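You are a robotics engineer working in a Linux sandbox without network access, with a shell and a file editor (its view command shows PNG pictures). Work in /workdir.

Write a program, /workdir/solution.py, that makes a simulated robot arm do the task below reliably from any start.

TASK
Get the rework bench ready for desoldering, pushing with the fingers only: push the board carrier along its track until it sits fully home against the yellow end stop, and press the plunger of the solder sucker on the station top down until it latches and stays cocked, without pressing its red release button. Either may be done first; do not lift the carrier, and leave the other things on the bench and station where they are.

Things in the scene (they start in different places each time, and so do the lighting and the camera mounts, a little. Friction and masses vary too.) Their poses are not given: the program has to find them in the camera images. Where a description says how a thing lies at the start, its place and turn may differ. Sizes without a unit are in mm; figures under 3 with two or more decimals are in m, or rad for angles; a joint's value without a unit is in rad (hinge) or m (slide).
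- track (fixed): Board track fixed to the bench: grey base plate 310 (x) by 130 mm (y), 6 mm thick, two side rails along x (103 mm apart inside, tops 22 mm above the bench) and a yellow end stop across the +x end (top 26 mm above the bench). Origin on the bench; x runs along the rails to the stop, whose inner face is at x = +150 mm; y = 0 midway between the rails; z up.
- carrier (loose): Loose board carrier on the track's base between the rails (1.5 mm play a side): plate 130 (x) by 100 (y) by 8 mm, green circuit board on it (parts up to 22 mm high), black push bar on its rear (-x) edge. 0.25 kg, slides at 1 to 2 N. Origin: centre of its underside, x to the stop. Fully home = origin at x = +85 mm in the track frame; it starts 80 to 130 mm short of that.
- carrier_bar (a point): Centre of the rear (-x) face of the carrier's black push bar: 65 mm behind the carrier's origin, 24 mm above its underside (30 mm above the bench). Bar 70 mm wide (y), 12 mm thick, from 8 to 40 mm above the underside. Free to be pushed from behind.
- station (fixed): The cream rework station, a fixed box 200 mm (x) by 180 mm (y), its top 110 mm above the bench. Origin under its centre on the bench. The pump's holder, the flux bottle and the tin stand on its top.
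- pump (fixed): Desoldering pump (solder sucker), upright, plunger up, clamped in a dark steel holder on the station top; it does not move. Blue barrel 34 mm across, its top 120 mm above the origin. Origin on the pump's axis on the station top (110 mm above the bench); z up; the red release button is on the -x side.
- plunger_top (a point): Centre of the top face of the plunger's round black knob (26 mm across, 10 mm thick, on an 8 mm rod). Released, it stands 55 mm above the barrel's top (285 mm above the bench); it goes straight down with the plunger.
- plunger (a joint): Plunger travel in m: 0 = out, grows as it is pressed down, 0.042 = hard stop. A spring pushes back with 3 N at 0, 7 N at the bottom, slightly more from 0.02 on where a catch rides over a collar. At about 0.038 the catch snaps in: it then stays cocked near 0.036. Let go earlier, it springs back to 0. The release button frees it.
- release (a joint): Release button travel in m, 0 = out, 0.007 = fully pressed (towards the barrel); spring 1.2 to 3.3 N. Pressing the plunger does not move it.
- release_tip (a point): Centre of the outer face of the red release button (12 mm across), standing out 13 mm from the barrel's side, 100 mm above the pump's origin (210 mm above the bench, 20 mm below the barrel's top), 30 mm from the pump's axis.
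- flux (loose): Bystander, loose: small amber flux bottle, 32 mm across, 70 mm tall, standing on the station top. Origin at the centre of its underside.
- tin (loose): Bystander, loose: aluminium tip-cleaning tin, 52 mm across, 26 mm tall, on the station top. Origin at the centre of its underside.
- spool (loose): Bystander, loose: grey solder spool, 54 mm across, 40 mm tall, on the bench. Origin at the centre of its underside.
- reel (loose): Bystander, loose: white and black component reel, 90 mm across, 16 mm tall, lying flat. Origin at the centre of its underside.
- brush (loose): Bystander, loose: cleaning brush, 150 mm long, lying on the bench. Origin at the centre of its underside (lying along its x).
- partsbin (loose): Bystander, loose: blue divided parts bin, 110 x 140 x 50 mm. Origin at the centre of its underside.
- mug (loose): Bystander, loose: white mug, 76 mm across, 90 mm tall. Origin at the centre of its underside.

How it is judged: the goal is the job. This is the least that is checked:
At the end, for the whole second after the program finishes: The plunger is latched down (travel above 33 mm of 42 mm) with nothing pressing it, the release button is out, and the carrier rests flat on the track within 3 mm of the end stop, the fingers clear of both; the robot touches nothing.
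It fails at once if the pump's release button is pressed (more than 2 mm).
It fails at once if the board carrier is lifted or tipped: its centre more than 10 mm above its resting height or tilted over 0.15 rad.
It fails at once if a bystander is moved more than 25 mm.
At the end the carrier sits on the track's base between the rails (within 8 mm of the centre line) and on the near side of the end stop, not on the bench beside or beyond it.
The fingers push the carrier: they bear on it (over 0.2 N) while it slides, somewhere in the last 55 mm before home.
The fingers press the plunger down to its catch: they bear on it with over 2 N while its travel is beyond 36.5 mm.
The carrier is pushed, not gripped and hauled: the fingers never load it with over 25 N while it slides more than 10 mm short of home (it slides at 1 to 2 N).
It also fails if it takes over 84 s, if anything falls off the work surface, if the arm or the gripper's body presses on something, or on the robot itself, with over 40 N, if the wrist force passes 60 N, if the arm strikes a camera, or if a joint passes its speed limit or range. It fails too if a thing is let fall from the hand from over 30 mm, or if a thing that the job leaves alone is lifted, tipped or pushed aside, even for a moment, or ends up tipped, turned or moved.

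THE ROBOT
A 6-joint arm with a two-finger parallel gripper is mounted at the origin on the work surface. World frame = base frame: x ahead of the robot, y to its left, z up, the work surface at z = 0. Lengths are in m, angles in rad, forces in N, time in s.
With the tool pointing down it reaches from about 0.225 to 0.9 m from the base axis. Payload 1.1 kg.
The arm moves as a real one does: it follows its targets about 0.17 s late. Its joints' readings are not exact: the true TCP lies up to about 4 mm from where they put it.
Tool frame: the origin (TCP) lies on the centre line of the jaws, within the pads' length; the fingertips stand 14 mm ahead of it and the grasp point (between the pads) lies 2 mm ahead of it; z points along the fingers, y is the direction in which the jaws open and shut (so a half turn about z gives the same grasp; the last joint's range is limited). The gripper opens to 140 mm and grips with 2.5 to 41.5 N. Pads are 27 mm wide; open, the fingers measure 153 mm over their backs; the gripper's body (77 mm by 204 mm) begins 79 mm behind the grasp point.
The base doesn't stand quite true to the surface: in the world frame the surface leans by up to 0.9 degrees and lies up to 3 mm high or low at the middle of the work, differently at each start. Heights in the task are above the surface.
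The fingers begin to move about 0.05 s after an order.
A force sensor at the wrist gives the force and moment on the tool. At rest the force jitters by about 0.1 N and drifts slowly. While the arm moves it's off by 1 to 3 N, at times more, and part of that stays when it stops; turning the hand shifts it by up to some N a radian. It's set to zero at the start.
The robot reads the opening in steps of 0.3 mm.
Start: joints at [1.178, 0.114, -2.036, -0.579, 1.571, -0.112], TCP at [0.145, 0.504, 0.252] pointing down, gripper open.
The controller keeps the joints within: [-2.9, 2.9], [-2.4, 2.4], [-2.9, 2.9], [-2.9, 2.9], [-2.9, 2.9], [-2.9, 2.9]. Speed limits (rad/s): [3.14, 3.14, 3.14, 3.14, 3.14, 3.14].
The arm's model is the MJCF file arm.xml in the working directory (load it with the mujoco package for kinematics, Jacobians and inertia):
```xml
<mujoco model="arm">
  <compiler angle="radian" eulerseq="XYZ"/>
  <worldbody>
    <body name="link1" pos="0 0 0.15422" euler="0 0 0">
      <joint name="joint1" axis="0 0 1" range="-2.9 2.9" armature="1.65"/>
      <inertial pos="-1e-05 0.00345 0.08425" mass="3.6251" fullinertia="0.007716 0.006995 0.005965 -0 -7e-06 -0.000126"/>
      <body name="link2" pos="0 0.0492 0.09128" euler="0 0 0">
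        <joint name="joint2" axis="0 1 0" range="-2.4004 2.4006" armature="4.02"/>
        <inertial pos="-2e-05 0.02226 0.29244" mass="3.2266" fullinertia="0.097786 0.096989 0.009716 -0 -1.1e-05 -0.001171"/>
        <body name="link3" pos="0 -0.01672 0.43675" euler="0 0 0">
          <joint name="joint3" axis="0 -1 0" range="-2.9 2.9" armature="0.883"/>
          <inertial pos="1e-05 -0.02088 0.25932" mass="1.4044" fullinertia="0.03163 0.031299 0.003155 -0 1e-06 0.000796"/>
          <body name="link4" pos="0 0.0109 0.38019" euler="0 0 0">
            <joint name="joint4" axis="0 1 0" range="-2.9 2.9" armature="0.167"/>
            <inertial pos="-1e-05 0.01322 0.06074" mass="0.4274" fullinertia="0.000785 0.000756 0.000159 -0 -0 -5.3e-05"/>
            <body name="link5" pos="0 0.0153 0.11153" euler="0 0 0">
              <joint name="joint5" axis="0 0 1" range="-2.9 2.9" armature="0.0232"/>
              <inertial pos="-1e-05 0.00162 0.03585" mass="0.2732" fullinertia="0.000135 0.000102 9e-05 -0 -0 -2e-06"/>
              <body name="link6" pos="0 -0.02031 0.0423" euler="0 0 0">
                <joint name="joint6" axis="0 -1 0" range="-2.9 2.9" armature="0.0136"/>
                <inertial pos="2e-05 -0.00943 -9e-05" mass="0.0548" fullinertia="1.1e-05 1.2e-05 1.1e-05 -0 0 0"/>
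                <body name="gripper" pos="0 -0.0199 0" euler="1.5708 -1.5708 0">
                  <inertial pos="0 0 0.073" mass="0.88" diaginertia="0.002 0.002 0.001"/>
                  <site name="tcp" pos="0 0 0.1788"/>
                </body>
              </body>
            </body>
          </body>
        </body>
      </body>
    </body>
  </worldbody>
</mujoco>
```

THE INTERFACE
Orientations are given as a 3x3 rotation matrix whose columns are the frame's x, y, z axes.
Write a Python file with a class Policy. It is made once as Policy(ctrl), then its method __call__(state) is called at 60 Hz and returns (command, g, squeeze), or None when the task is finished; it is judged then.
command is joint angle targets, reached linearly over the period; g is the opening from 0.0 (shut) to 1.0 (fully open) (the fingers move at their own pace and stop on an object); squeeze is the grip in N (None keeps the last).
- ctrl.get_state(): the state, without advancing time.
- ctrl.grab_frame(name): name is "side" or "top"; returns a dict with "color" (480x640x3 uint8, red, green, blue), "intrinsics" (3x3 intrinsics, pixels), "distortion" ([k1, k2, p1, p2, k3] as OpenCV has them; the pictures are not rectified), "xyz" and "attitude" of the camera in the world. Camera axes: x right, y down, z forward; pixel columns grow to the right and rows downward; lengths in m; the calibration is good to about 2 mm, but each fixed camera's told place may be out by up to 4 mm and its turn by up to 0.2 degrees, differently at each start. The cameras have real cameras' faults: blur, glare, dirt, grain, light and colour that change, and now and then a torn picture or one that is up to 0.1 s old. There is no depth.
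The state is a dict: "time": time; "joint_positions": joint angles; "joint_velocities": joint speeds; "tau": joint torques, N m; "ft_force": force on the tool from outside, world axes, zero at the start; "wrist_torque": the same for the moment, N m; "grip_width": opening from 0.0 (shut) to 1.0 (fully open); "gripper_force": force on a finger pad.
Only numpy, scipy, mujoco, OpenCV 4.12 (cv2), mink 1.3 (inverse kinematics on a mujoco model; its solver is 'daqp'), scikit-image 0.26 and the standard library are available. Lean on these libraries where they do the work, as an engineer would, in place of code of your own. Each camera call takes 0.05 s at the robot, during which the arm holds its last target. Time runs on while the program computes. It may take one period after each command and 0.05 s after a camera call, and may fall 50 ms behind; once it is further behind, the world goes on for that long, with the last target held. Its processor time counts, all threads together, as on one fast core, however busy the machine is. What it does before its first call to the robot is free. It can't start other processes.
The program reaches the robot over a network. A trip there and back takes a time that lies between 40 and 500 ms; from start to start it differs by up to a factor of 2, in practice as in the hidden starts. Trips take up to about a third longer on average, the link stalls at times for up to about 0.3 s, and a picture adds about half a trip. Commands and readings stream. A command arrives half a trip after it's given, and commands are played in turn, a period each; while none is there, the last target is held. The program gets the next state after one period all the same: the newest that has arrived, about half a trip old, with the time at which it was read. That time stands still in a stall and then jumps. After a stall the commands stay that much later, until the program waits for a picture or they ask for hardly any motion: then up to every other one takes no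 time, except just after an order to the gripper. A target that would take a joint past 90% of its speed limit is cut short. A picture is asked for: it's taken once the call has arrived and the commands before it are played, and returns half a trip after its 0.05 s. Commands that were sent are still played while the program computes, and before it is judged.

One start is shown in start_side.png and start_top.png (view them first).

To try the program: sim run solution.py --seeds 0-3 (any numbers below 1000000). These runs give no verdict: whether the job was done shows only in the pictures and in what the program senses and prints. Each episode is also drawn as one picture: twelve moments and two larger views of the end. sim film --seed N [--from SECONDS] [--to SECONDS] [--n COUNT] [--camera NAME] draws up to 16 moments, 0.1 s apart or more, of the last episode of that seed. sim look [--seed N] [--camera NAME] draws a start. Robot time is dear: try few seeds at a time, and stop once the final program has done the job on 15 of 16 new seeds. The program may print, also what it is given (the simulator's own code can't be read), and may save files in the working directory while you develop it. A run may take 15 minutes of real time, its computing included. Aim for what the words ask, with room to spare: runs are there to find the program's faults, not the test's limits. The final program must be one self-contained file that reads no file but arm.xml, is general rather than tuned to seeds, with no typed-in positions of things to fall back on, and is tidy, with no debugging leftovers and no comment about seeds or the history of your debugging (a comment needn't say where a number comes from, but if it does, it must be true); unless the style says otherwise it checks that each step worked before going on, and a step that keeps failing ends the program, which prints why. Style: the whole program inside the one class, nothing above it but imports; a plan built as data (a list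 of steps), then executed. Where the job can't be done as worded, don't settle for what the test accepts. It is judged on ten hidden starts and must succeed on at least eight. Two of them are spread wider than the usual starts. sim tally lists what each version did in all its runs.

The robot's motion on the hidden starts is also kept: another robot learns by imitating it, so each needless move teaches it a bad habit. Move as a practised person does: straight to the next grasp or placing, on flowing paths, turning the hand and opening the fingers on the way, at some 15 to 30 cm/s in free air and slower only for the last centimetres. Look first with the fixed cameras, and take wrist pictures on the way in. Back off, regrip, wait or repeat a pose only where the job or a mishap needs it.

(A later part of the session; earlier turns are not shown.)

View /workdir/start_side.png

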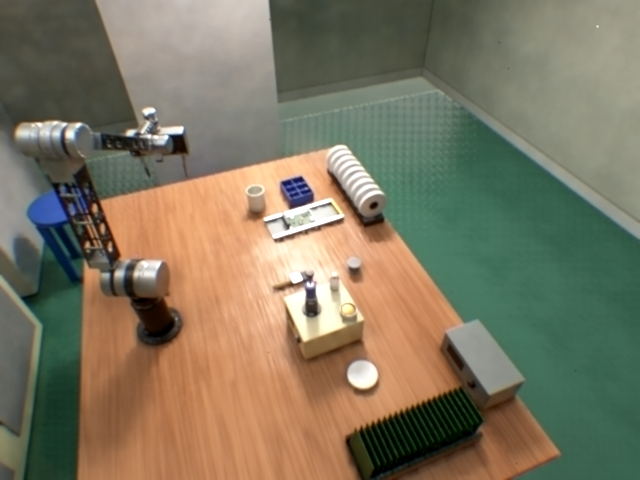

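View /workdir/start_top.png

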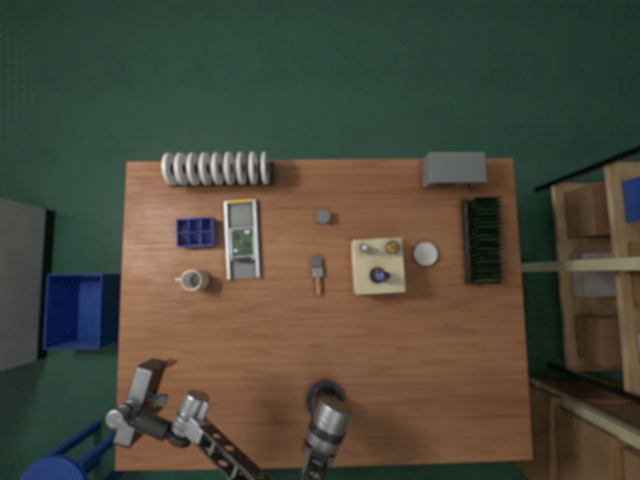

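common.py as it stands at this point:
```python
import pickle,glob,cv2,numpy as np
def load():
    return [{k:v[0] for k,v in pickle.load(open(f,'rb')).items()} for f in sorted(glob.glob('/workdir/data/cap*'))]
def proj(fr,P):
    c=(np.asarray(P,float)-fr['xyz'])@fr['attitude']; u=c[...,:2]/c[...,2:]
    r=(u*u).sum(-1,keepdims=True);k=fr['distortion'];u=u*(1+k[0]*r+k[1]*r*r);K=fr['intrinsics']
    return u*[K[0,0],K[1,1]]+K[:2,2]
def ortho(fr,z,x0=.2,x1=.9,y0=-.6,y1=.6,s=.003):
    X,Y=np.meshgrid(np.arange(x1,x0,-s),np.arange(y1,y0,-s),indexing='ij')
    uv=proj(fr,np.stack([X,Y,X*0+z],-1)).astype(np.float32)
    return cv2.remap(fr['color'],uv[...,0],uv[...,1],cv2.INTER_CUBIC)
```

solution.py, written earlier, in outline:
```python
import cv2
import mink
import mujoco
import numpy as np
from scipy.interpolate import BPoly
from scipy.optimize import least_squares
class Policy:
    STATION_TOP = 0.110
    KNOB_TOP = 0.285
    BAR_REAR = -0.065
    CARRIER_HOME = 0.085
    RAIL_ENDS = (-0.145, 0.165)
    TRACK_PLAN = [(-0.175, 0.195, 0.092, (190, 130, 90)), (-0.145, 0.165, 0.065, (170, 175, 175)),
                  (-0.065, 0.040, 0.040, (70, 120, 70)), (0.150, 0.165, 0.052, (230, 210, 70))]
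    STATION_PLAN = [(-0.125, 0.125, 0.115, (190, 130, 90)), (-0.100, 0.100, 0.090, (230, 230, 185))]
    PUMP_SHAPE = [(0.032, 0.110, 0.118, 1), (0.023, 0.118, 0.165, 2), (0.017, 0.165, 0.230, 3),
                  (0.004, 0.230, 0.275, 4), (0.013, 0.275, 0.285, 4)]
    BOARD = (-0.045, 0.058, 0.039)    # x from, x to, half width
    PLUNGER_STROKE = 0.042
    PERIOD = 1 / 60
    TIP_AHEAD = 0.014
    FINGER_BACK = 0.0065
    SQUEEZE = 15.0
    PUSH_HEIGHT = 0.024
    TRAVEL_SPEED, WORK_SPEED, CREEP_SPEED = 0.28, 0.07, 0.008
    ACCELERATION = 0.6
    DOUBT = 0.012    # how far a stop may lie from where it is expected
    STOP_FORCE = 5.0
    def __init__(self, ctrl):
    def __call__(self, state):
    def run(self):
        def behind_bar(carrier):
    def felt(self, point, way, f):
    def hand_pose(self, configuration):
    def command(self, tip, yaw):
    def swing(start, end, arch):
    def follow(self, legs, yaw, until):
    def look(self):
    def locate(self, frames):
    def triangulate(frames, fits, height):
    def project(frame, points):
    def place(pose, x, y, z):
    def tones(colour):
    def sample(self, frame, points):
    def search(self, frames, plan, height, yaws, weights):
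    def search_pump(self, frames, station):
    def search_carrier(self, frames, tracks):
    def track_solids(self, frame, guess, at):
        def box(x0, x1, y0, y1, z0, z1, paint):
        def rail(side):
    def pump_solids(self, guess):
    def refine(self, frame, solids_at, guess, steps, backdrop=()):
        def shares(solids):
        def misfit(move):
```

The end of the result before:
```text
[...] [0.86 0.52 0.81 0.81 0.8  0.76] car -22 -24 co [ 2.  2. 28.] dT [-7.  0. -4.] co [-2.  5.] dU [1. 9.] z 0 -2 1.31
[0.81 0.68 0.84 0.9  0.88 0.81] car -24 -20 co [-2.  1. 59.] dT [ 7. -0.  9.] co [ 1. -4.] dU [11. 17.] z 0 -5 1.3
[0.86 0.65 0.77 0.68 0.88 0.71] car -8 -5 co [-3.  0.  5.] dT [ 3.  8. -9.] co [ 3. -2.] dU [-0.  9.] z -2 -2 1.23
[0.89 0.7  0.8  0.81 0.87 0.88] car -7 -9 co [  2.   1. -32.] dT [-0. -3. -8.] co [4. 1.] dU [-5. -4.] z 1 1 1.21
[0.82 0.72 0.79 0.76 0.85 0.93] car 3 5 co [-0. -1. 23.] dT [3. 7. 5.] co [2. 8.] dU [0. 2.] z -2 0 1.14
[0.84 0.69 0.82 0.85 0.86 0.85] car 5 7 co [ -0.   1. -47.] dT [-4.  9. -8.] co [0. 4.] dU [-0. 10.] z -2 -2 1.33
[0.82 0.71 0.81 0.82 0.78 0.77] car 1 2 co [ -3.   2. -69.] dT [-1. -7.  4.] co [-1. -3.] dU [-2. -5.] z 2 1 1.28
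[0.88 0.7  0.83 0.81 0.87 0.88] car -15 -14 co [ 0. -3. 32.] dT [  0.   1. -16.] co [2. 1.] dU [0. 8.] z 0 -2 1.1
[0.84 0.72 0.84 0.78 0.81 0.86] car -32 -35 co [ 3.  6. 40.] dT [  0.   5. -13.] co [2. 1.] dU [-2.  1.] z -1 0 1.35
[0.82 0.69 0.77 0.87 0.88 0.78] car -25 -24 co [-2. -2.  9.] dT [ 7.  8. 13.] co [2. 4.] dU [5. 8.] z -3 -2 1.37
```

```bash
cd /workdir; sim run dev.py --seeds 1; python -c "import matplotlib" ; cat > tr.py <<'E'
from common import *
import sys
np.set_printoptions(suppress=True,linewidth=200,precision=1)
f=sorted(glob.glob('data/run*'))[int(sys.argv[1])];r=pickle.load(open(f,'rb'));L=np.array(r['log']);t=r['track']
print(t*1e3,r['carrier'],r['knob']*1e3,r['track_z'])
R=np.array([[np.cos(t[2]),-np.sin(t[2]),0],[np.sin(t[2]),np.cos(t[2]),0],[0,0,1]]);o=np.array([*t[:2],r['track_z']])
for i,l in enumerate(L[::4]):
    a=(l[1:4]-o)@R;k=l[1:4]-r['knob']
    if abs(a[1])<.03 and a[2]<.07: print('T %.2f'%l[0],a*1e3,'cmd',(l[7:10]-o)@R*1e3,'F',l[4:7]@R)
    elif np.linalg.norm(k)<.06: print('P %.2f'%l[0],k*1e3,'cmd',(l[7:10]-r['knob'])*1e3,'F',l[4:7],l[10:13]*100)
    elif i%4==0: print('- %.2f'%l[0],l[1:4]*1e3,'cmd',l[7:10]*1e3,'F',l[4:7],'g %.2f'%l[13])
E
python tr.py -1
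```

```text
seed 1: ran (17.27 s, 0.21 s of it while the program computed)
  peaks (forces smoothed over 0.04 s; joint_speed as a share of its limit): {'wrist_N': 32.33, 'joint_speed': 0.25}
seed 1 drawn, picture: /workdir/pics/film_23_1.png
1 run
[611.5 298.9 -51.2] -0.0029999999999999333 [ 613.1 -257.1  282.2] -0.002443834453673549
- 0.00 [145.2 503.7 237.7] cmd [145.3 503.6 237.7] F [0. 0. 0.] g 1.00
- 1.38 [145.2 503.7 237.7] cmd [167.5 491.5 237.1] F [-0.   0.1 -0. ] g 1.00
- 1.65 [146.8 502.7 237.8] cmd [224.8 460.  232.6] F [-0.6  0.7 -0.1] g 0.81
- 1.92 [172.6 488.8 236.8] cmd [289.7 424.5 222.8] F [-0.3  0.5  0.7] g 0.39
- 2.17 [227.  459.3 232.5] cmd [353.7 389.4 207. ] F [ 1.4  1.6 -0.4] g 0.02
- 2.44 [290.5 424.7 223.8] cmd [415.4 355.6 182.2] F [-0.2 -0.3  0.2] g 0.00
- 2.72 [355.5 387.9 206.1] cmd [470.8 325.2 142.9] F [ 1.  -0.4  0.8] g 0.00
- 2.97 [413.2 356.4 183. ] cmd [505.1 306.4  84.2] F [0.  0.8 0.2] g 0.00
- 3.24 [470.1 325.4 142.5] cmd [509.2 304.1  48.2] F [ 1.2  1.4 -0.8] g 0.00
- 3.52 [503.3 306.3  83.5] cmd [513.1 303.9  30.1] F [-0.4  0.4 -0.4] g 0.00
T 3.64 [-103.7   -0.1   65.6] cmd [-92.3  -0.   25.8] F [ 1.8  0.8 -1.5]
T 3.72 [-102.8   -0.4   57.2] cmd [-87.9   0.   24.3] F [ 1.2  0.9 -0.4]
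T 3.78 [-102.2   -0.3   51.6] cmd [-83.2  -0.   24. ] F [ 1.2  1.4 -0. ]
T 3.85 [-101.6   -0.1   46.6] cmd [-78.6   0.   24. ] F [ 1.2  1.3 -0.4]
T 3.90 [-101.4   -0.2   42.8] cmd [-73.9   0.   24. ] F [ 0.4  1.  -0.2]
T 3.98 [-100.3   -0.3   36.6] cmd [-69.2  -0.   24. ] F [ 0.4  1.2 -0.4]
T 4.05 [-98.2  -0.2  32.3] cmd [-64.6  -0.   24. ] F [ 0.8  1.5 -0. ]
T 4.12 [-95.2  -0.1  28.8] cmd [-59.9   0.   24. ] F [1.1 0.9 0.1]
T 4.17 [-91.8  -0.1  26.6] cmd [-55.2  -0.   24. ] F [ 0.8  0.9 -0.3]
T 4.23 [-87.7   0.1  25.5] cmd [-50.6  -0.   24. ] F [ 1.1  0.7 -0.4]
T 4.32 [-82.    0.2  24.8] cmd [-45.9   0.   24. ] F [ 1.3  0.8 -0.3]
T 4.38 [-77.3   0.2  24.6] cmd [-41.2   0.   24. ] F [1.  1.2 0.4]
T 4.45 [-72.7   0.2  24.6] cmd [-36.6  -0.   24. ] F [0.7 0.9 0.3]
T 4.51 [-68.8   0.2  24.5] cmd [-31.9   0.   24. ] F [-0.   1.5  0.9]
T 4.58 [-63.6   0.2  24.4] cmd [-27.2  -0.   24. ] F [0.5 0.7 1.1]
T 4.63 [-60.1   0.2  24.3] cmd [-22.6   0.   24. ] F [1.1 1.1 0.6]
T 4.72 [-54.3   0.2  24.3] cmd [-17.9  -0.   24. ] F [0.5 0.7 0.8]
T 4.78 [-49.7   0.2  24.2] cmd [-13.2  -0.   24. ] F [0.2 0.7 0.7]
T 4.85 [-45.    0.1  24.1] cmd [-8.6 -0.  24. ] F [0.5 1.1 0.9]
T 4.91 [-40.9   0.1  24.1] cmd [-3.9  0.  24. ] F [0.1 0.9 0.6]
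T 4.98 [-35.7   0.1  24. ] cmd [ 0.4 -0.  24. ] F [-0.2  0.5  1.3]
T 5.04 [-31.7   0.1  24. ] cmd [ 2.  0. 24.] F [-0.2  1.1  0.8]
T 5.12 [-26.4   0.   24. ] cmd [ 2.6  0.  24. ] F [0.2 0.9 0.6]
T 5.18 [-21.8   0.   23.9] cmd [ 3.1 -0.  24. ] F [0.3 1.  0.9]
T 5.25 [-17.2  -0.   23.9] cmd [ 3.6 -0.  24. ] F [ 0.2  1.3 -0.5]
T 5.32 [-12.5  -0.   23.8] cmd [ 4.2  0.  24. ] F [-0.   0.8  0.4]
T 5.38 [-7.9 -0.1 23.8] cmd [ 4.7  0.  24. ] F [ 0.2  0.6 -0.6]
T 5.45 [-3.6 -0.1 23.8] cmd [ 5.2  0.  24. ] F [ 0.9  0.9 -0.5]
T 5.50 [-1.2 -0.1 23.7] cmd [ 5.8 -0.  24. ] F [ 0.7  0.7 -0.3]
T 5.58 [ 1.1 -0.2 23.7] cmd [ 6.3  0.  24. ] F [ 0.7  1.1 -0.4]
T 5.65 [ 2.  -0.2 23.7] cmd [ 6.8  0.  24. ] F [ 0.5  1.  -0.7]
T 5.71 [ 2.6 -0.1 23.8] cmd [ 7.4  0.  24. ] F [ 0.3  0.9 -0.8]
T 5.78 [ 3.4 -0.1 23.9] cmd [ 7.9 -0.  24. ] F [ 0.5  1.  -0.6]
T 5.85 [ 4. -0. 24.] cmd [ 8.4 -0.  24. ] F [ 0.4  1.  -0.5]
T 5.92 [ 4.6  0.  24. ] cmd [ 9.  0. 24.] F [ 0.2  1.  -0.6]
T 5.98 [ 5.2  0.  24. ] cmd [ 9.5 -0.  24. ] F [ 0.   0.8 -0.5]
T 6.05 [ 5.7  0.  24. ] cmd [10.  0. 24.] F [ 0.5  0.9 -0.3]
T 6.12 [ 6.3  0.  24. ] cmd [10.6  0.  24. ] F [ 0.4  1.1 -0.5]
T 6.17 [ 6.8 -0.  24. ] cmd [11.1  0.  24. ] F [ 0.3  1.  -0.5]
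T 6.25 [ 7.4 -0.  24. ] cmd [11.6 -0.  24. ] F [ 0.3  1.2 -0.3]
T 6.31 [ 7.9 -0.  24. ] cmd [12.2  0.  24. ] F [ 0.4  1.  -0.5]
T 6.38 [ 8.5 -0.  24. ] cmd [12.7 -0.  24. ] F [ 0.2  1.  -0.6]
T 6.45 [ 9. -0. 24.] cmd [13.2  0.  24. ] F [ 0.5  1.  -0.6]
T 6.52 [ 9.6 -0.  24. ] cmd [13.8 -0.  24. ] F [ 0.4  0.8 -0.5]
T 6.58 [10.1 -0.  24. ] cmd [14.3  0.  24. ] F [ 0.4  1.  -0.4]
T 6.64 [10.6 -0.  24. ] cmd [14.8 -0.  24. ] F [ 0.4  0.9 -0.4]
T 6.72 [11.2 -0.  24. ] cmd [15.4  0.  24. ] F [ 0.3  0.7 -0.3]
T 6.78 [11.7 -0.  24. ] cmd [15.9 -0.  24. ] F [ 0.3  1.  -0.6]
T 6.85 [12.2 -0.  24. ] cmd [16.4  0.  24. ] F [ 0.4  1.1 -0.6]
T 6.92 [12.8 -0.  24. ] cmd [17.  0. 24.] F [ 0.2  1.1 -0.6]
T 6.97 [13.2 -0.  24. ] cmd [17.5  0.  24. ] F [ 0.3  1.1 -0.4]
T 7.05 [13.8 -0.  24. ] cmd [18.  0. 24.] F [ 0.7  0.9 -0.6]
T 7.12 [14.4 -0.  24. ] cmd [18.6 -0.  24. ] F [ 0.2  1.2 -0.3]
T 7.17 [14.8 -0.  24. ] cmd [19.1 -0.  24. ] F [ 0.3  1.1 -0.5]
T 7.25 [15.4 -0.  24. ] cmd [19.6  0.  24. ] F [ 0.3  0.9 -0.5]
T 7.32 [16. -0. 24.] cmd [20.2  0.  24. ] F [ 0.3  0.7 -0.4]
T 7.37 [16.4 -0.  24. ] cmd [20.7 -0.  24. ] F [ 0.2  0.8 -0.3]
T 7.45 [17.1 -0.  24. ] cmd [21.2  0.  24. ] F [ 0.5  0.9 -0.3]
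T 7.52 [17.6 -0.  24. ] cmd [21.8  0.  24. ] F [ 0.2  0.9 -0.3]
T 7.58 [18. -0. 24.] cmd [22.3  0.  24. ] F [-0.7  0.5  0. ]
T 7.65 [18.1 -0.  23.9] cmd [22.8  0.  24. ] F [-5.1 -1.   4.4]
T 7.72 [18.1 -0.  23.9] cmd [22.  0. 24.] F [-7.7 -1.9  6.7]
T 7.78 [18.2 -0.  23.9] cmd [18.3  0.  24.1] F [-10.6  -3.1   9.1]
T 7.85 [18.2 -0.  23.9] cmd [12.   0.  24.9] F [-13.4  -3.9  11.4]
T 7.90 [18.2 -0.  23.9] cmd [ 4.3  0.  27.1] F [-15.4  -4.8  13.2]
T 7.98 [18.2 -0.  23.9] cmd [-2.5  0.  31.2] F [-19.2  -6.3  16.5]
T 8.05 [18.2 -0.  23.9] cmd [-7.6 -0.  37.3] F [-22.1  -7.1  18.9]
T 8.12 [18.2 -0.  23.9] cmd [-10.5   0.   44.7] F [-23.3  -7.8  20.2]
T 8.18 [18.2 -0.  23.9] cmd [-11.5   0.   52.6] F [-20.6  -6.5  18.9]
T 8.24 [18.1 -0.1 24. ] cmd [-11.5  -0.2  61.6] F [-4.6 -0.2  3.1]
T 8.31 [16.9 -0.5 24.4] cmd [-11.4  -0.9  73.3] F [1.4 1.3 0.2]
T 8.38 [11.6 -1.  25.1] cmd [-11.3  -2.5  87.5] F [1.3 0.8 0.5]
T 8.44 [ 4.6 -1.2 27.4] cmd [-11.1  -5.8 104.2] F [ 0.7  0.9 -0.8]
T 8.52 [-2.3 -0.9 32.8] cmd [-10.7 -11.  122.1] F [ 0.1  1.  -0.7]
T 8.58 [-6.2 -0.4 39.7] cmd [-10.2 -17.9 139.4] F [ 0.7  1.6 -0.5]
T 8.65 [-8.7 -0.  47.4] cmd [ -9.5 -26.4 156. ] F [ 0.4  1.2 -0.3]
T 8.72 [-9.9 -0.  55.8] cmd [ -8.8 -36.4 171.8] F [ 0.7  0.9 -0.8]
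T 8.78 [-11.   -0.5  65.3] cmd [ -7.9 -47.7 186.6] F [ 1.5  0.9 -0.9]
- 8.85 [599.2 298.2  74.3] cmd [601.5 239.1 198. ] F [ 1.1  0.4 -0.6] g 0.00
- 9.12 [599.9 280.5 139.4] cmd [602.8 180.4 243.7] F [0.7 1.3 0.4] g 0.00
- 9.38 [601.1 239.5 198.1] cmd [604.4 113.4 276.4] F [ 0.3  0.4 -0.1] g 0.00
- 9.64 [602.5 181.1 243.8] cmd [606.1  42.3 299. ] F [ 0.5  0.7 -0.3] g 0.00
- 9.91 [604.1 114.3 276.5] cmd [607.8 -30.9 313.6] F [ 1.   1.  -0.2] g 0.00
- 10.18 [605.9  43.4 299.1] cmd [ 609.5 -105.1  321. ] F [1.  1.6 0.8] g 0.00
- 10.43 [607.7 -27.3 313.4] cmd [ 611.2 -179.8  320.9] F [1.1 0.9 0.7] g 0.00
- 10.72 [ 609.6 -105.9  322.6] cmd [ 612.7 -243.2  309.7] F [0.5 0.5 0.5] g 0.00
- 10.97 [ 611.5 -178.   322.2] cmd [ 613.1 -257.1  290.4] F [1.5 0.6 0.9] g 0.00
P 11.11 [-1.1 44.3 35.5] cmd [ 0.   0.  -1.1] F [0.4 0.3 0.8] [-4.6  0.5 -1.5]
P 11.18 [-0.9 29.8 32.1] cmd [ 0.   0.  -5.8] F [0.4 0.2 0.4] [-3.9 -0.  -0.4]
P 11.25 [-0.4 16.6 27.4] cmd [  0.    0.  -10.4] F [1.6 0.5 0.7] [-7.3  0.7 -1.4]
P 11.32 [-0.3  8.6 22.3] cmd [  0.    0.  -15.1] F [ 0.7  1.7 -0.2] [-6.3  1.2 -0.9]
P 11.38 [ 0.2  4.4 18.3] cmd [  0.    0.  -19.8] F [1.3 0.5 0.3] [-5.8 -0.9 -1.7]
P 11.45 [ 0.4  2.  13.1] cmd [  0.    0.  -24.4] F [ 1.1  0.3 -0.2] [-2.  -1.4 -0.9]
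P 11.52 [0.4 1.3 8.3] cmd [  0.    0.  -28.8] F [ 1.1  0.3 -0.1] [-1.  -0.3 -1.8]
P 11.58 [0.4 1.  3.7] cmd [  0.    0.  -30.5] F [-1.1  2.5  3.4] [28.4 38.4 -3.7]
P 11.63 [0.4 1.  0.5] cmd [  0.   0. -31.] F [-1.9  2.6  3.6] [36.7 53.4 -3.6]
P 11.71 [ 0.4  0.9 -4.6] cmd [  0.    0.  -31.6] F [-2.1  2.8  3.8] [46.4 66.7 -4.6]
P 11.78 [  0.4   0.9 -10.1] cmd [  0.    0.  -32.1] F [-1.9  4.   4.3] [57.6 72.8 -5. ]
P 11.85 [  0.4   0.8 -14.9] cmd [  0.    0.  -32.6] F [-2.4  3.8  5.6] [58.4 66.9 -5. ]
P 11.91 [  0.5   0.7 -18.9] cmd [  0.    0.  -33.2] F [-3.9  5.2  7.4] [ 81.8 103.7  -5.6]
P 11.98 [  0.4   0.7 -23.7] cmd [  0.    0.  -33.7] F [-3.2  4.2  6.8] [78.6 99.  -5.7]
P 12.05 [  0.4   0.7 -26.9] cmd [  0.    0.  -34.2] F [-2.6  4.4  6.4] [72.4 87.  -4.7]
P 12.12 [  0.4   0.7 -28.8] cmd [  0.   -0.  -34.8] F [-3.1  4.9  6.5] [76.  94.4 -4.8]
P 12.18 [  0.4   0.7 -29.8] cmd [  0.    0.  -35.3] F [-3.6  4.9  7. ] [ 78.9 100.8  -6.7]
P 12.25 [  0.4   0.7 -30.5] cmd [  0.    0.  -35.8] F [-3.7  5.1  7. ] [ 80.2 105.2  -5.4]
P 12.31 [  0.4   0.7 -31. ] cmd [  0.   -0.  -36.4] F [-3.7  5.   7.1] [ 82.  106.4  -6. ]
P 12.38 [  0.4   0.7 -31.6] cmd [  0.    0.  -36.9] F [-3.7  4.8  6.8] [ 80.4 106.2  -6.1]
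P 12.45 [  0.4   0.6 -32.2] cmd [  0.    0.  -37.4] F [-3.   4.3  6.8] [68.3 90.1 -5.1]
P 12.52 [  0.4   0.6 -32.8] cmd [  0.   0. -38.] F [-3.4  4.7  7.1] [73.2 92.5 -5.2]
P 12.57 [  0.4   0.6 -33.2] cmd [  0.    0.  -38.5] F [-3.3  4.7  7. ] [74.  96.7 -4.6]
P 12.65 [  0.4   0.6 -33.8] cmd [  0.   0. -39.] F [-3.4  4.7  7. ] [74.2 97.3 -4.6]
P 12.72 [  0.4   0.6 -34.3] cmd [  0.    0.  -39.6] F [-3.7  4.5  7.1] [74.  99.2 -4.4]
P 12.78 [  0.4   0.6 -34.8] cmd [  0.    0.  -40.1] F [-3.7  4.6  7. ] [74.2 99.5 -5. ]
P 12.84 [  0.4   0.6 -35.3] cmd [  0.    0.  -40.6] F [-3.5  4.7  6.9] [ 73.4 101.8  -5.2]
P 12.92 [  0.4   0.6 -35.9] cmd [  0.    0.  -41.2] F [-3.5  4.7  7.2] [ 73.  101.7  -4.4]
P 12.97 [  0.4   0.6 -36.4] cmd [  0.    0.  -41.7] F [-3.5  4.6  7.1] [ 73.9 103.7  -5.3]
P 13.05 [  0.5   0.5 -36.7] cmd [  0.    0.  -42.2] F [-5.7  5.5 10.3] [ 93.3 144.4  -5.2]
P 13.12 [  0.6   0.5 -36.7] cmd [  0.    0.  -42.8] F [-6.4  6.1 11.1] [103.3 166.6  -5.5]
P 13.18 [  0.6   0.4 -36.7] cmd [  0.    0.  -43.3] F [-7.7  6.7 12.6] [116.9 192.3  -6.7]
P 13.25 [  0.7   0.4 -36.7] cmd [  0.    0.  -43.5] F [-8.8  7.3 14.2] [128.4 217.4  -6.9]
P 13.31 [  0.8   0.4 -36.7] cmd [  0.    0.  -41.2] F [-9.7  7.8 15.5] [138.6 239.1  -7.4]
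P 13.38 [  0.9   0.3 -36.8] cmd [  0.    0.  -36.7] F [-11.5   8.8  17.7] [156.8 275.   -7.9]
P 13.44 [  0.9   0.3 -36.8] cmd [  0.   0. -32.] F [-12.7   9.   19.1] [167.6 299.4  -8.9]
P 13.52 [  1.    0.2 -36.8] cmd [  0.   -0.  -27.4] F [-14.   10.   21.1] [184.  329.9  -9.5]
P 13.58 [  1.1   0.2 -36.8] cmd [  0.    0.  -22.7] F [-15.4  10.5  22.7] [197.8 356.1  -9.1]
P 13.65 [  1.2   0.2 -36.8] cmd [  0.   0. -18.] F [-16.3  11.2  24.2] [210.7 382.9 -10.4]
P 13.72 [  1.2   0.2 -36.9] cmd [ -0.    0.  -13.4] F [-16.9  11.3  24.6] [213.8 390.1 -10.2]
P 13.78 [  1.    0.2 -36.8] cmd [ 0.   0.  -8.7] F [-14.3   9.9  21. ] [187.5 334.7  -9.5]
P 13.85 [  0.5   0.5 -36.6] cmd [ 0.  0. -4.] F [-4.5  5.2  7.5] [ 82.9 124.3  -5.2]
P 13.91 [  0.3   0.6 -35.6] cmd [0.  0.  0.6] F [-1.8  3.6  6.2] [55.3 65.4 -3.3]
P 13.98 [  0.4   0.6 -32. ] cmd [0.  0.  5.3] F [-1.8  4.1  6.4] [58.2 63.2 -4.9]
P 14.05 [  0.1   0.5 -28.3] cmd [ 0.  0. 10.] F [1.1 0.5 0.2] [-1.1  1.3 -1.3]
P 14.12 [ -0.5   0.4 -24.8] cmd [ 0.   0.  14.6] F [ 1.2  0.7 -0.5] [-0.9  0.1 -1.1]
P 14.18 [ -0.5   0.2 -20.1] cmd [ 0.   0.  18.8] F [2.  0.5 0.4] [-0.6 -0.2 -0.7]
Traceback (most recent call last):
  File "<string>", line 1, in <module>
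    import matplotlib
ModuleNotFoundError: No module named 'matplotlib'
```

View /workdir/pics/film_23_1.png

```bash
cd /workdir; sim film --help; sim film --seed 1 --from 11.2 --to 14 --n 4
```

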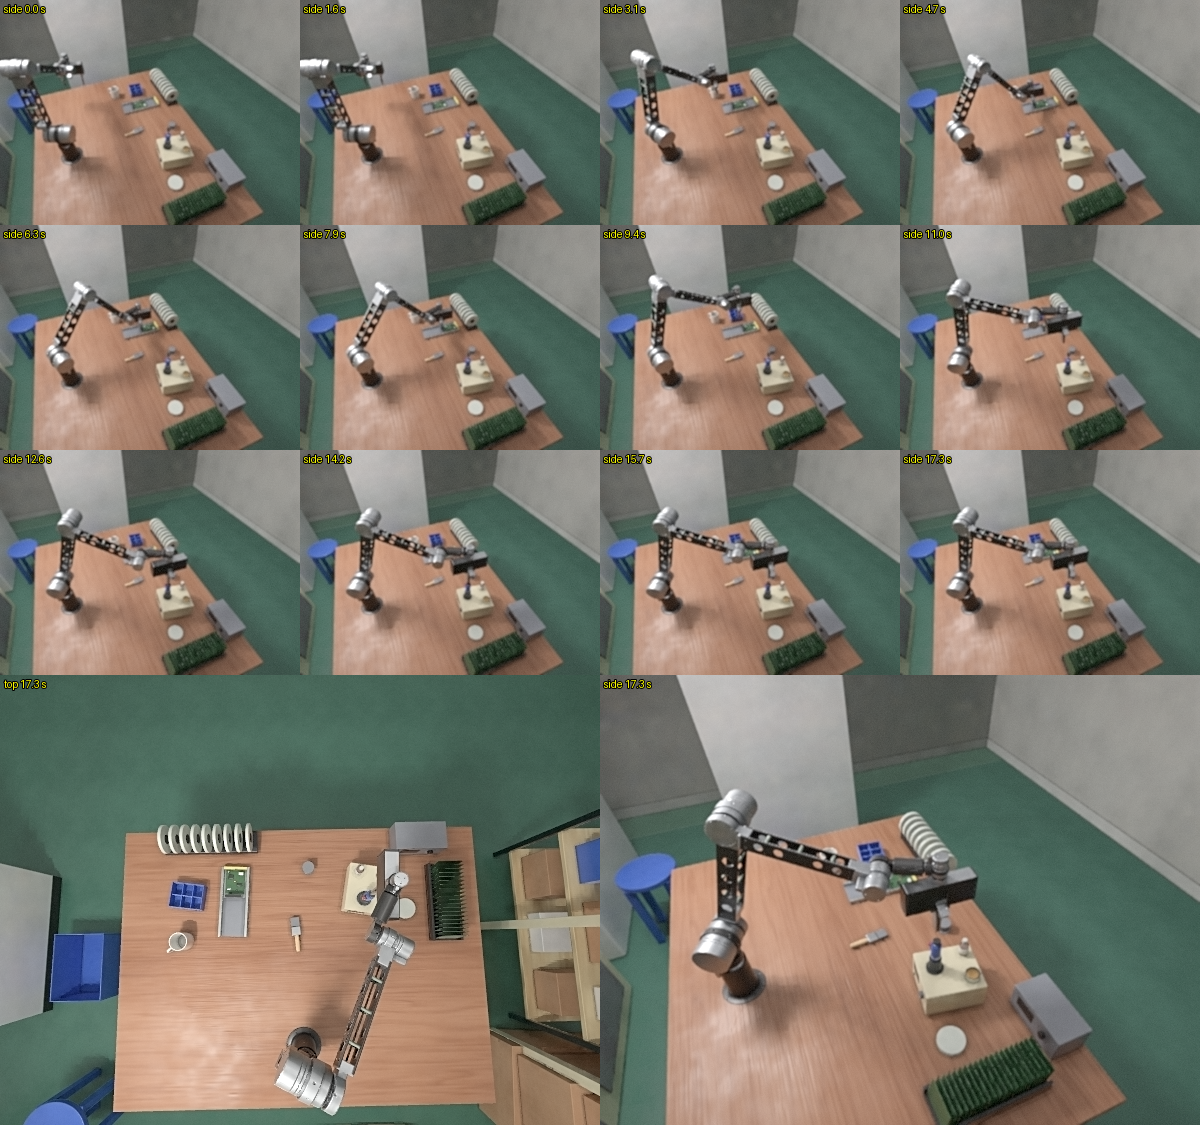

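```text
usage: sim film [-h] [--seed SEED] [--from START] [--to STOP] [--n N]
                [--camera CAMERA]

options:
  -h, --help       show this help message and exit
  --seed SEED
  --from START
  --to STOP
  --n N
  --camera CAMERA
picture: /workdir/pics/part_0_1.png
```

```bash
cd /workdir; python -c "
from common import *
a=cv2.imread('pics/part_0_1.png');print(a.shape)
r=pickle.load(open(sorted(glob.glob('data/run*'))[-1],'rb'));f=r['frames'][-1];L=np.array(r['log'])
c=proj(f,r['knob']);o=(c-[40,60]).astype(int)
im=cv2.resize(np.ascontiguousarray(f['color'][o[1]:o[1]+110,o[0]:o[0]+80,::-1]),None,fx=9,fy=9,interpolation=cv2.INTER_CUBIC)
for p in (r['knob'],r['knob']-[0,0,.036],L[-1,7:10],L[-1,7:10]+[0,0,.091]): cv2.circle(im,tuple(((proj(f,p)-o+.5)*9).astype(int)),4,(0,255,0),-1)
cv2.imwrite('v.png',im)
"
```

View /workdir/v.png

View /workdir/pics/part_0_1.png

```text
(900, 1200, 3)
```

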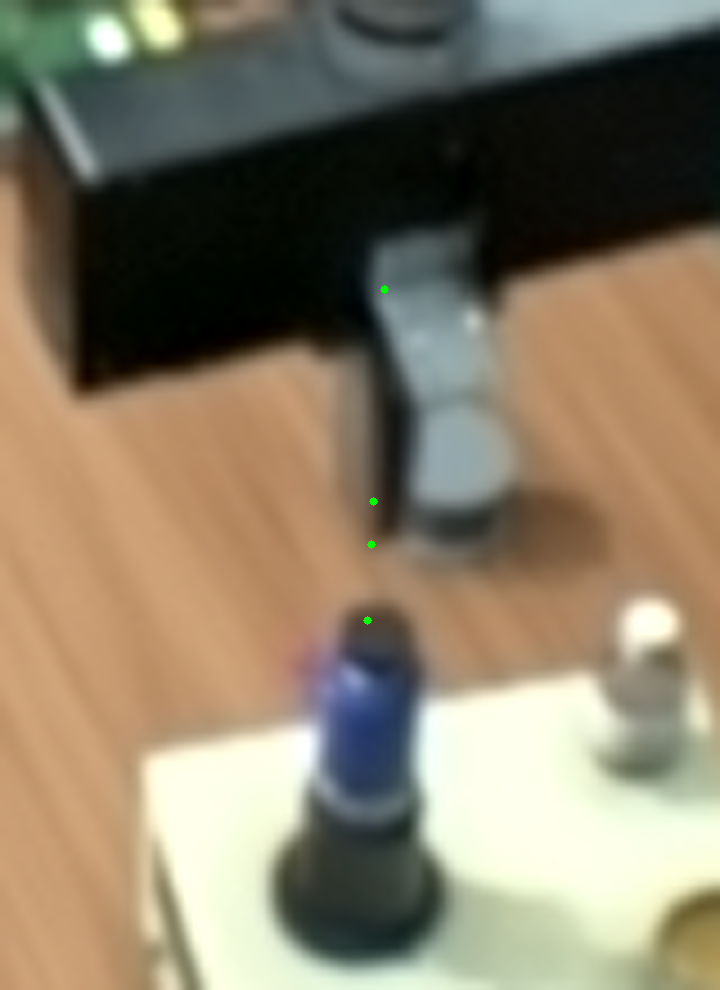

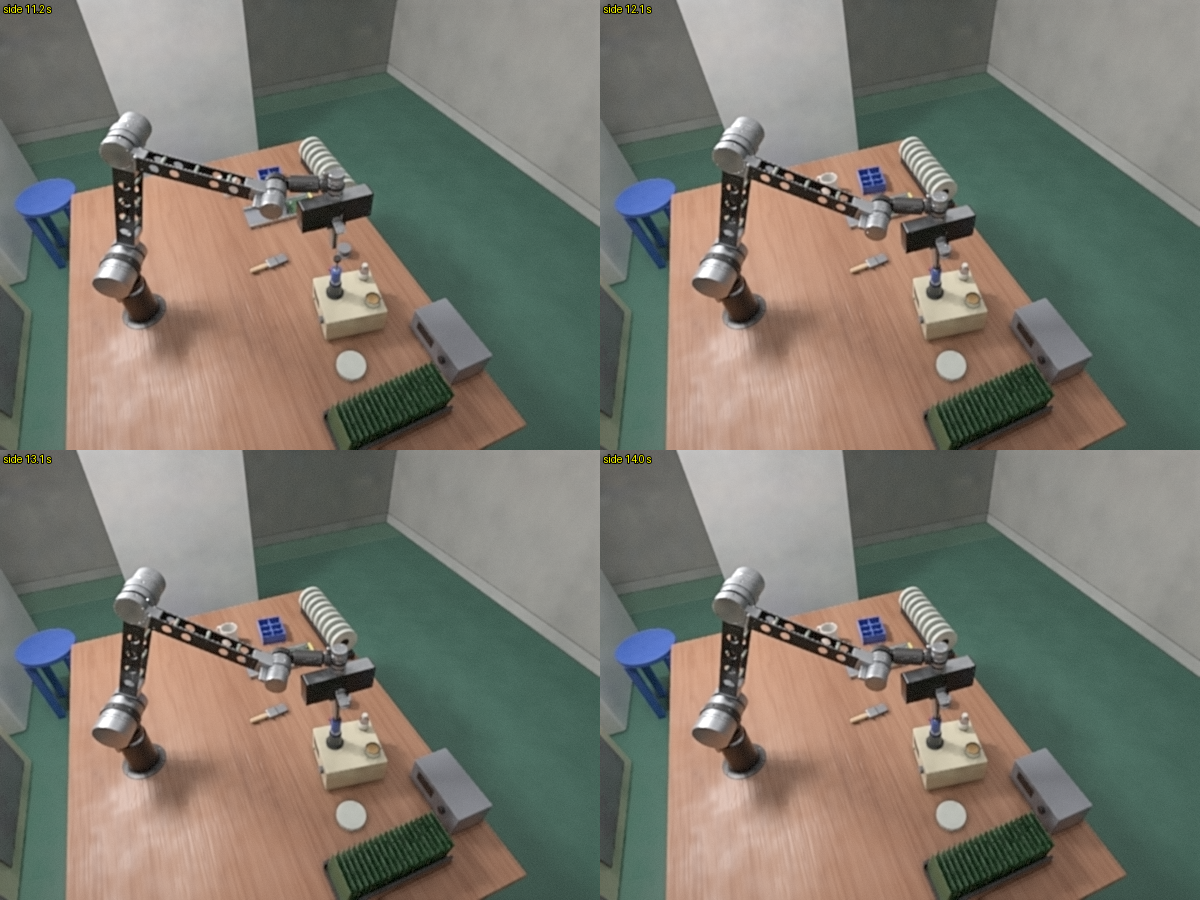

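```bash
cd /workdir; cat > c.py <<'E'
from common import *
from solution import Policy
P=Policy.__new__(Policy)
C=np.load('coarse.npy')
for tr,st in C:
    e=np.linspace(-1,1,41);pts=np.vstack([P.place(st,e*.1,s*.09,0) for s in(-1,1)]+[P.place(st,s*.1,e*.09,0) for s in(-1,1)])[:,:2]-tr[:2]
    x=pts@[np.cos(tr[2]),np.sin(tr[2])];y=pts@[-np.sin(tr[2]),np.cos(tr[2])]
    m=(x>-.17)&(x<.06); print(round(y[np.abs(y).argmin()]*1e3), round(y[m][np.abs(y[m]).argmin()]*1e3) if m.any() else None,end=' | ')
d=pickle.load(open(sorted(glob.glob('data/cap*'))[1],'rb'));a=[x['color'].astype(int) for x in d['side']]
o=[np.clip(128+3*(a[i]-a[0]),0,255).astype(np.uint8) for i in (1,2)]
r=pickle.load(open(sorted(glob.glob('data/run*'))[-1],'rb'));L=np.array(r['log']);tip=L[-1,7:10];t=r['track']
ims=[]
for f,p,yaw in ((r['frames'][-1],tip,t[2]),(r['frames'][0],L[0,7:10],-.28),(r['frames'][-2],tip,t[2])):
    c=proj(f,p+[0,0,.08]);q=(c-[35,40]).astype(int)
    im=cv2.resize(np.ascontiguousarray(f['color'][q[1]:q[1]+80,q[0]:q[0]+70]),None,fx=6,fy=6,interpolation=cv2.INTER_CUBIC)
    for z,col in ((.07,(255,0,0)),(.1,(0,255,0))):
        for y in (-.04,-.06,-.08,-.1): cv2.circle(im,tuple(((proj(f,P.place((*p[:2],yaw),0,y,p[2]+z))-q+.5)*6).astype(int)),3,col,-1)
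    ims.append(im)
cv2.imwrite('v.png',np.vstack([np.hstack(o)[:,:1260],np.hstack(ims)])[:,:,::-1])
np.set_printoptions(suppress=True,precision=2)
print();print(L[(L[:,0]>4.2)&(L[:,0]<4.8)][:,[0,1,4,5,6,10,11,12]]*[1,1e3,1,1,1,10,10,10])
print(L[(L[:,0]>11.48)&(L[:,0]<11.66)][:,[0,3,4,5,6]]*[1,1e3,1,1,1])
E
python c.py
```

View /workdir/v.png

```text
144 144 | -464 -464 | 251 271 | 165 165 | -431 None | -343 None | 261 261 | -335 -335 | 150 218 | -404 -404 | 273 299 | -136 None | 261 298 | -294 -301 | -146 -146 | -275 -275 | 298 298 | 177 202 | -382 -382 | -357 -357 | -366 -366 | 153 153 | 
[[  4.21 522.08   1.09   0.63  -0.34  -0.03   0.08  -0.15]
 [  4.22 523.3    1.1    0.62  -0.54   0.01  -0.    -0.07]
 [  4.23 523.91   1.16   0.64  -0.4   -0.04  -0.08  -0.03]
 [  4.25 525.09   0.96   0.42  -0.32  -0.03  -0.01  -0.02]
 [  4.28 527.39   1.09   1.07  -0.3   -0.05   0.02  -0.09]
 [  4.3  528.53   1.35   1.02  -0.21  -0.04   0.    -0.14]
 [  4.32 529.68   1.38   0.72  -0.31   0.08  -0.03  -0.08]
 [  4.33 530.84   0.79   0.7    0.33   0.05  -0.04  -0.02]
 [  4.34 531.42   1.08   0.73   0.22  -0.1   -0.05  -0.1 ]
 [  4.37 533.16   1.36   0.69   0.82  -0.09  -0.03  -0.09]
 [  4.38 534.33   1.01   1.18   0.4   -0.    -0.02  -0.09]
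 [  4.4  535.5    0.8    1.11   0.61  -0.08  -0.07  -0.2 ]
 [  4.41 536.08   0.74   1.03   0.61   0.01  -0.09  -0.18]
 [  4.42 537.24   0.96   0.4    0.45  -0.15  -0.01  -0.12]
 [  4.45 538.97   0.79   0.87   0.3   -0.08   0.09  -0.09]
 [  4.46 539.51  -0.7   -0.23   2.14  -1.06   5.12   0.23]
 [  4.47 540.56   0.38   0.88  -0.12  -0.33   0.7   -0.09]
 [  4.5  542.25   0.24   1.01   0.97  -0.28   1.21  -0.13]
 [  4.51 542.82   0.06   1.53   0.91   0.49   1.64  -0.15]
 [  4.53 543.97   1.12   1.2    0.67  -0.03   1.16  -0.  ]
 [  4.55 545.7    1.06   1.08   0.88   0.02   1.2   -0.08]
 [  4.57 546.85   0.69   0.89   0.73  -0.04   1.18  -0.12]
 [  4.58 548.01   0.57   0.63   1.06  -0.02   1.06  -0.12]
 [  4.6  549.17   0.74   0.71   1.06   0.03   1.2   -0.06]
 [  4.62 550.34   0.53   0.98   0.85  -0.02   1.18  -0.1 ]
 [  4.63 551.5    1.19   1.03   0.65  -0.02   1.06  -0.06]
 [  4.63 551.5    1.19   1.03   0.65  -0.02   1.06  -0.06]
 [  4.65 552.66   0.84   0.5    0.89   0.04   1.23  -0.16]
 [  4.68 554.99   0.58   0.58   0.53   0.11   1.21  -0.08]
 [  4.7  556.16   0.66   0.4    0.33   0.05   1.29  -0.06]
 [  4.72 557.32   0.54   0.67   0.79   0.01   1.26  -0.12]
 [  4.73 558.48   0.58   1.     1.19   0.05   1.1   -0.16]
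 [  4.74 559.05   0.74   0.99   0.82  -0.07   1.19  -0.1 ]
 [  4.76 560.21   0.52   0.58   0.78   0.08   1.24  -0.1 ]
 [  4.78 561.95   0.27   0.69   0.66   0.02   1.26  -0.22]]
[[ 11.5  291.7    0.85   0.61  -0.2 ]
 [ 11.52 290.48   1.14   0.34  -0.13]
 [ 11.53 289.27   0.98   0.23   0.01]
 [ 11.55 288.06   0.84   0.52   0.52]
 [ 11.57 286.93   0.19   1.27   2.09]
 [ 11.58 285.93  -1.12   2.46   3.38]
 [ 11.6  284.88  -1.86   2.8    3.29]
 [ 11.61 284.33  -1.87   2.7    3.09]
 [ 11.62 283.79  -2.03   2.6    3.07]
 [ 11.63 282.72  -1.92   2.6    3.56]]
```

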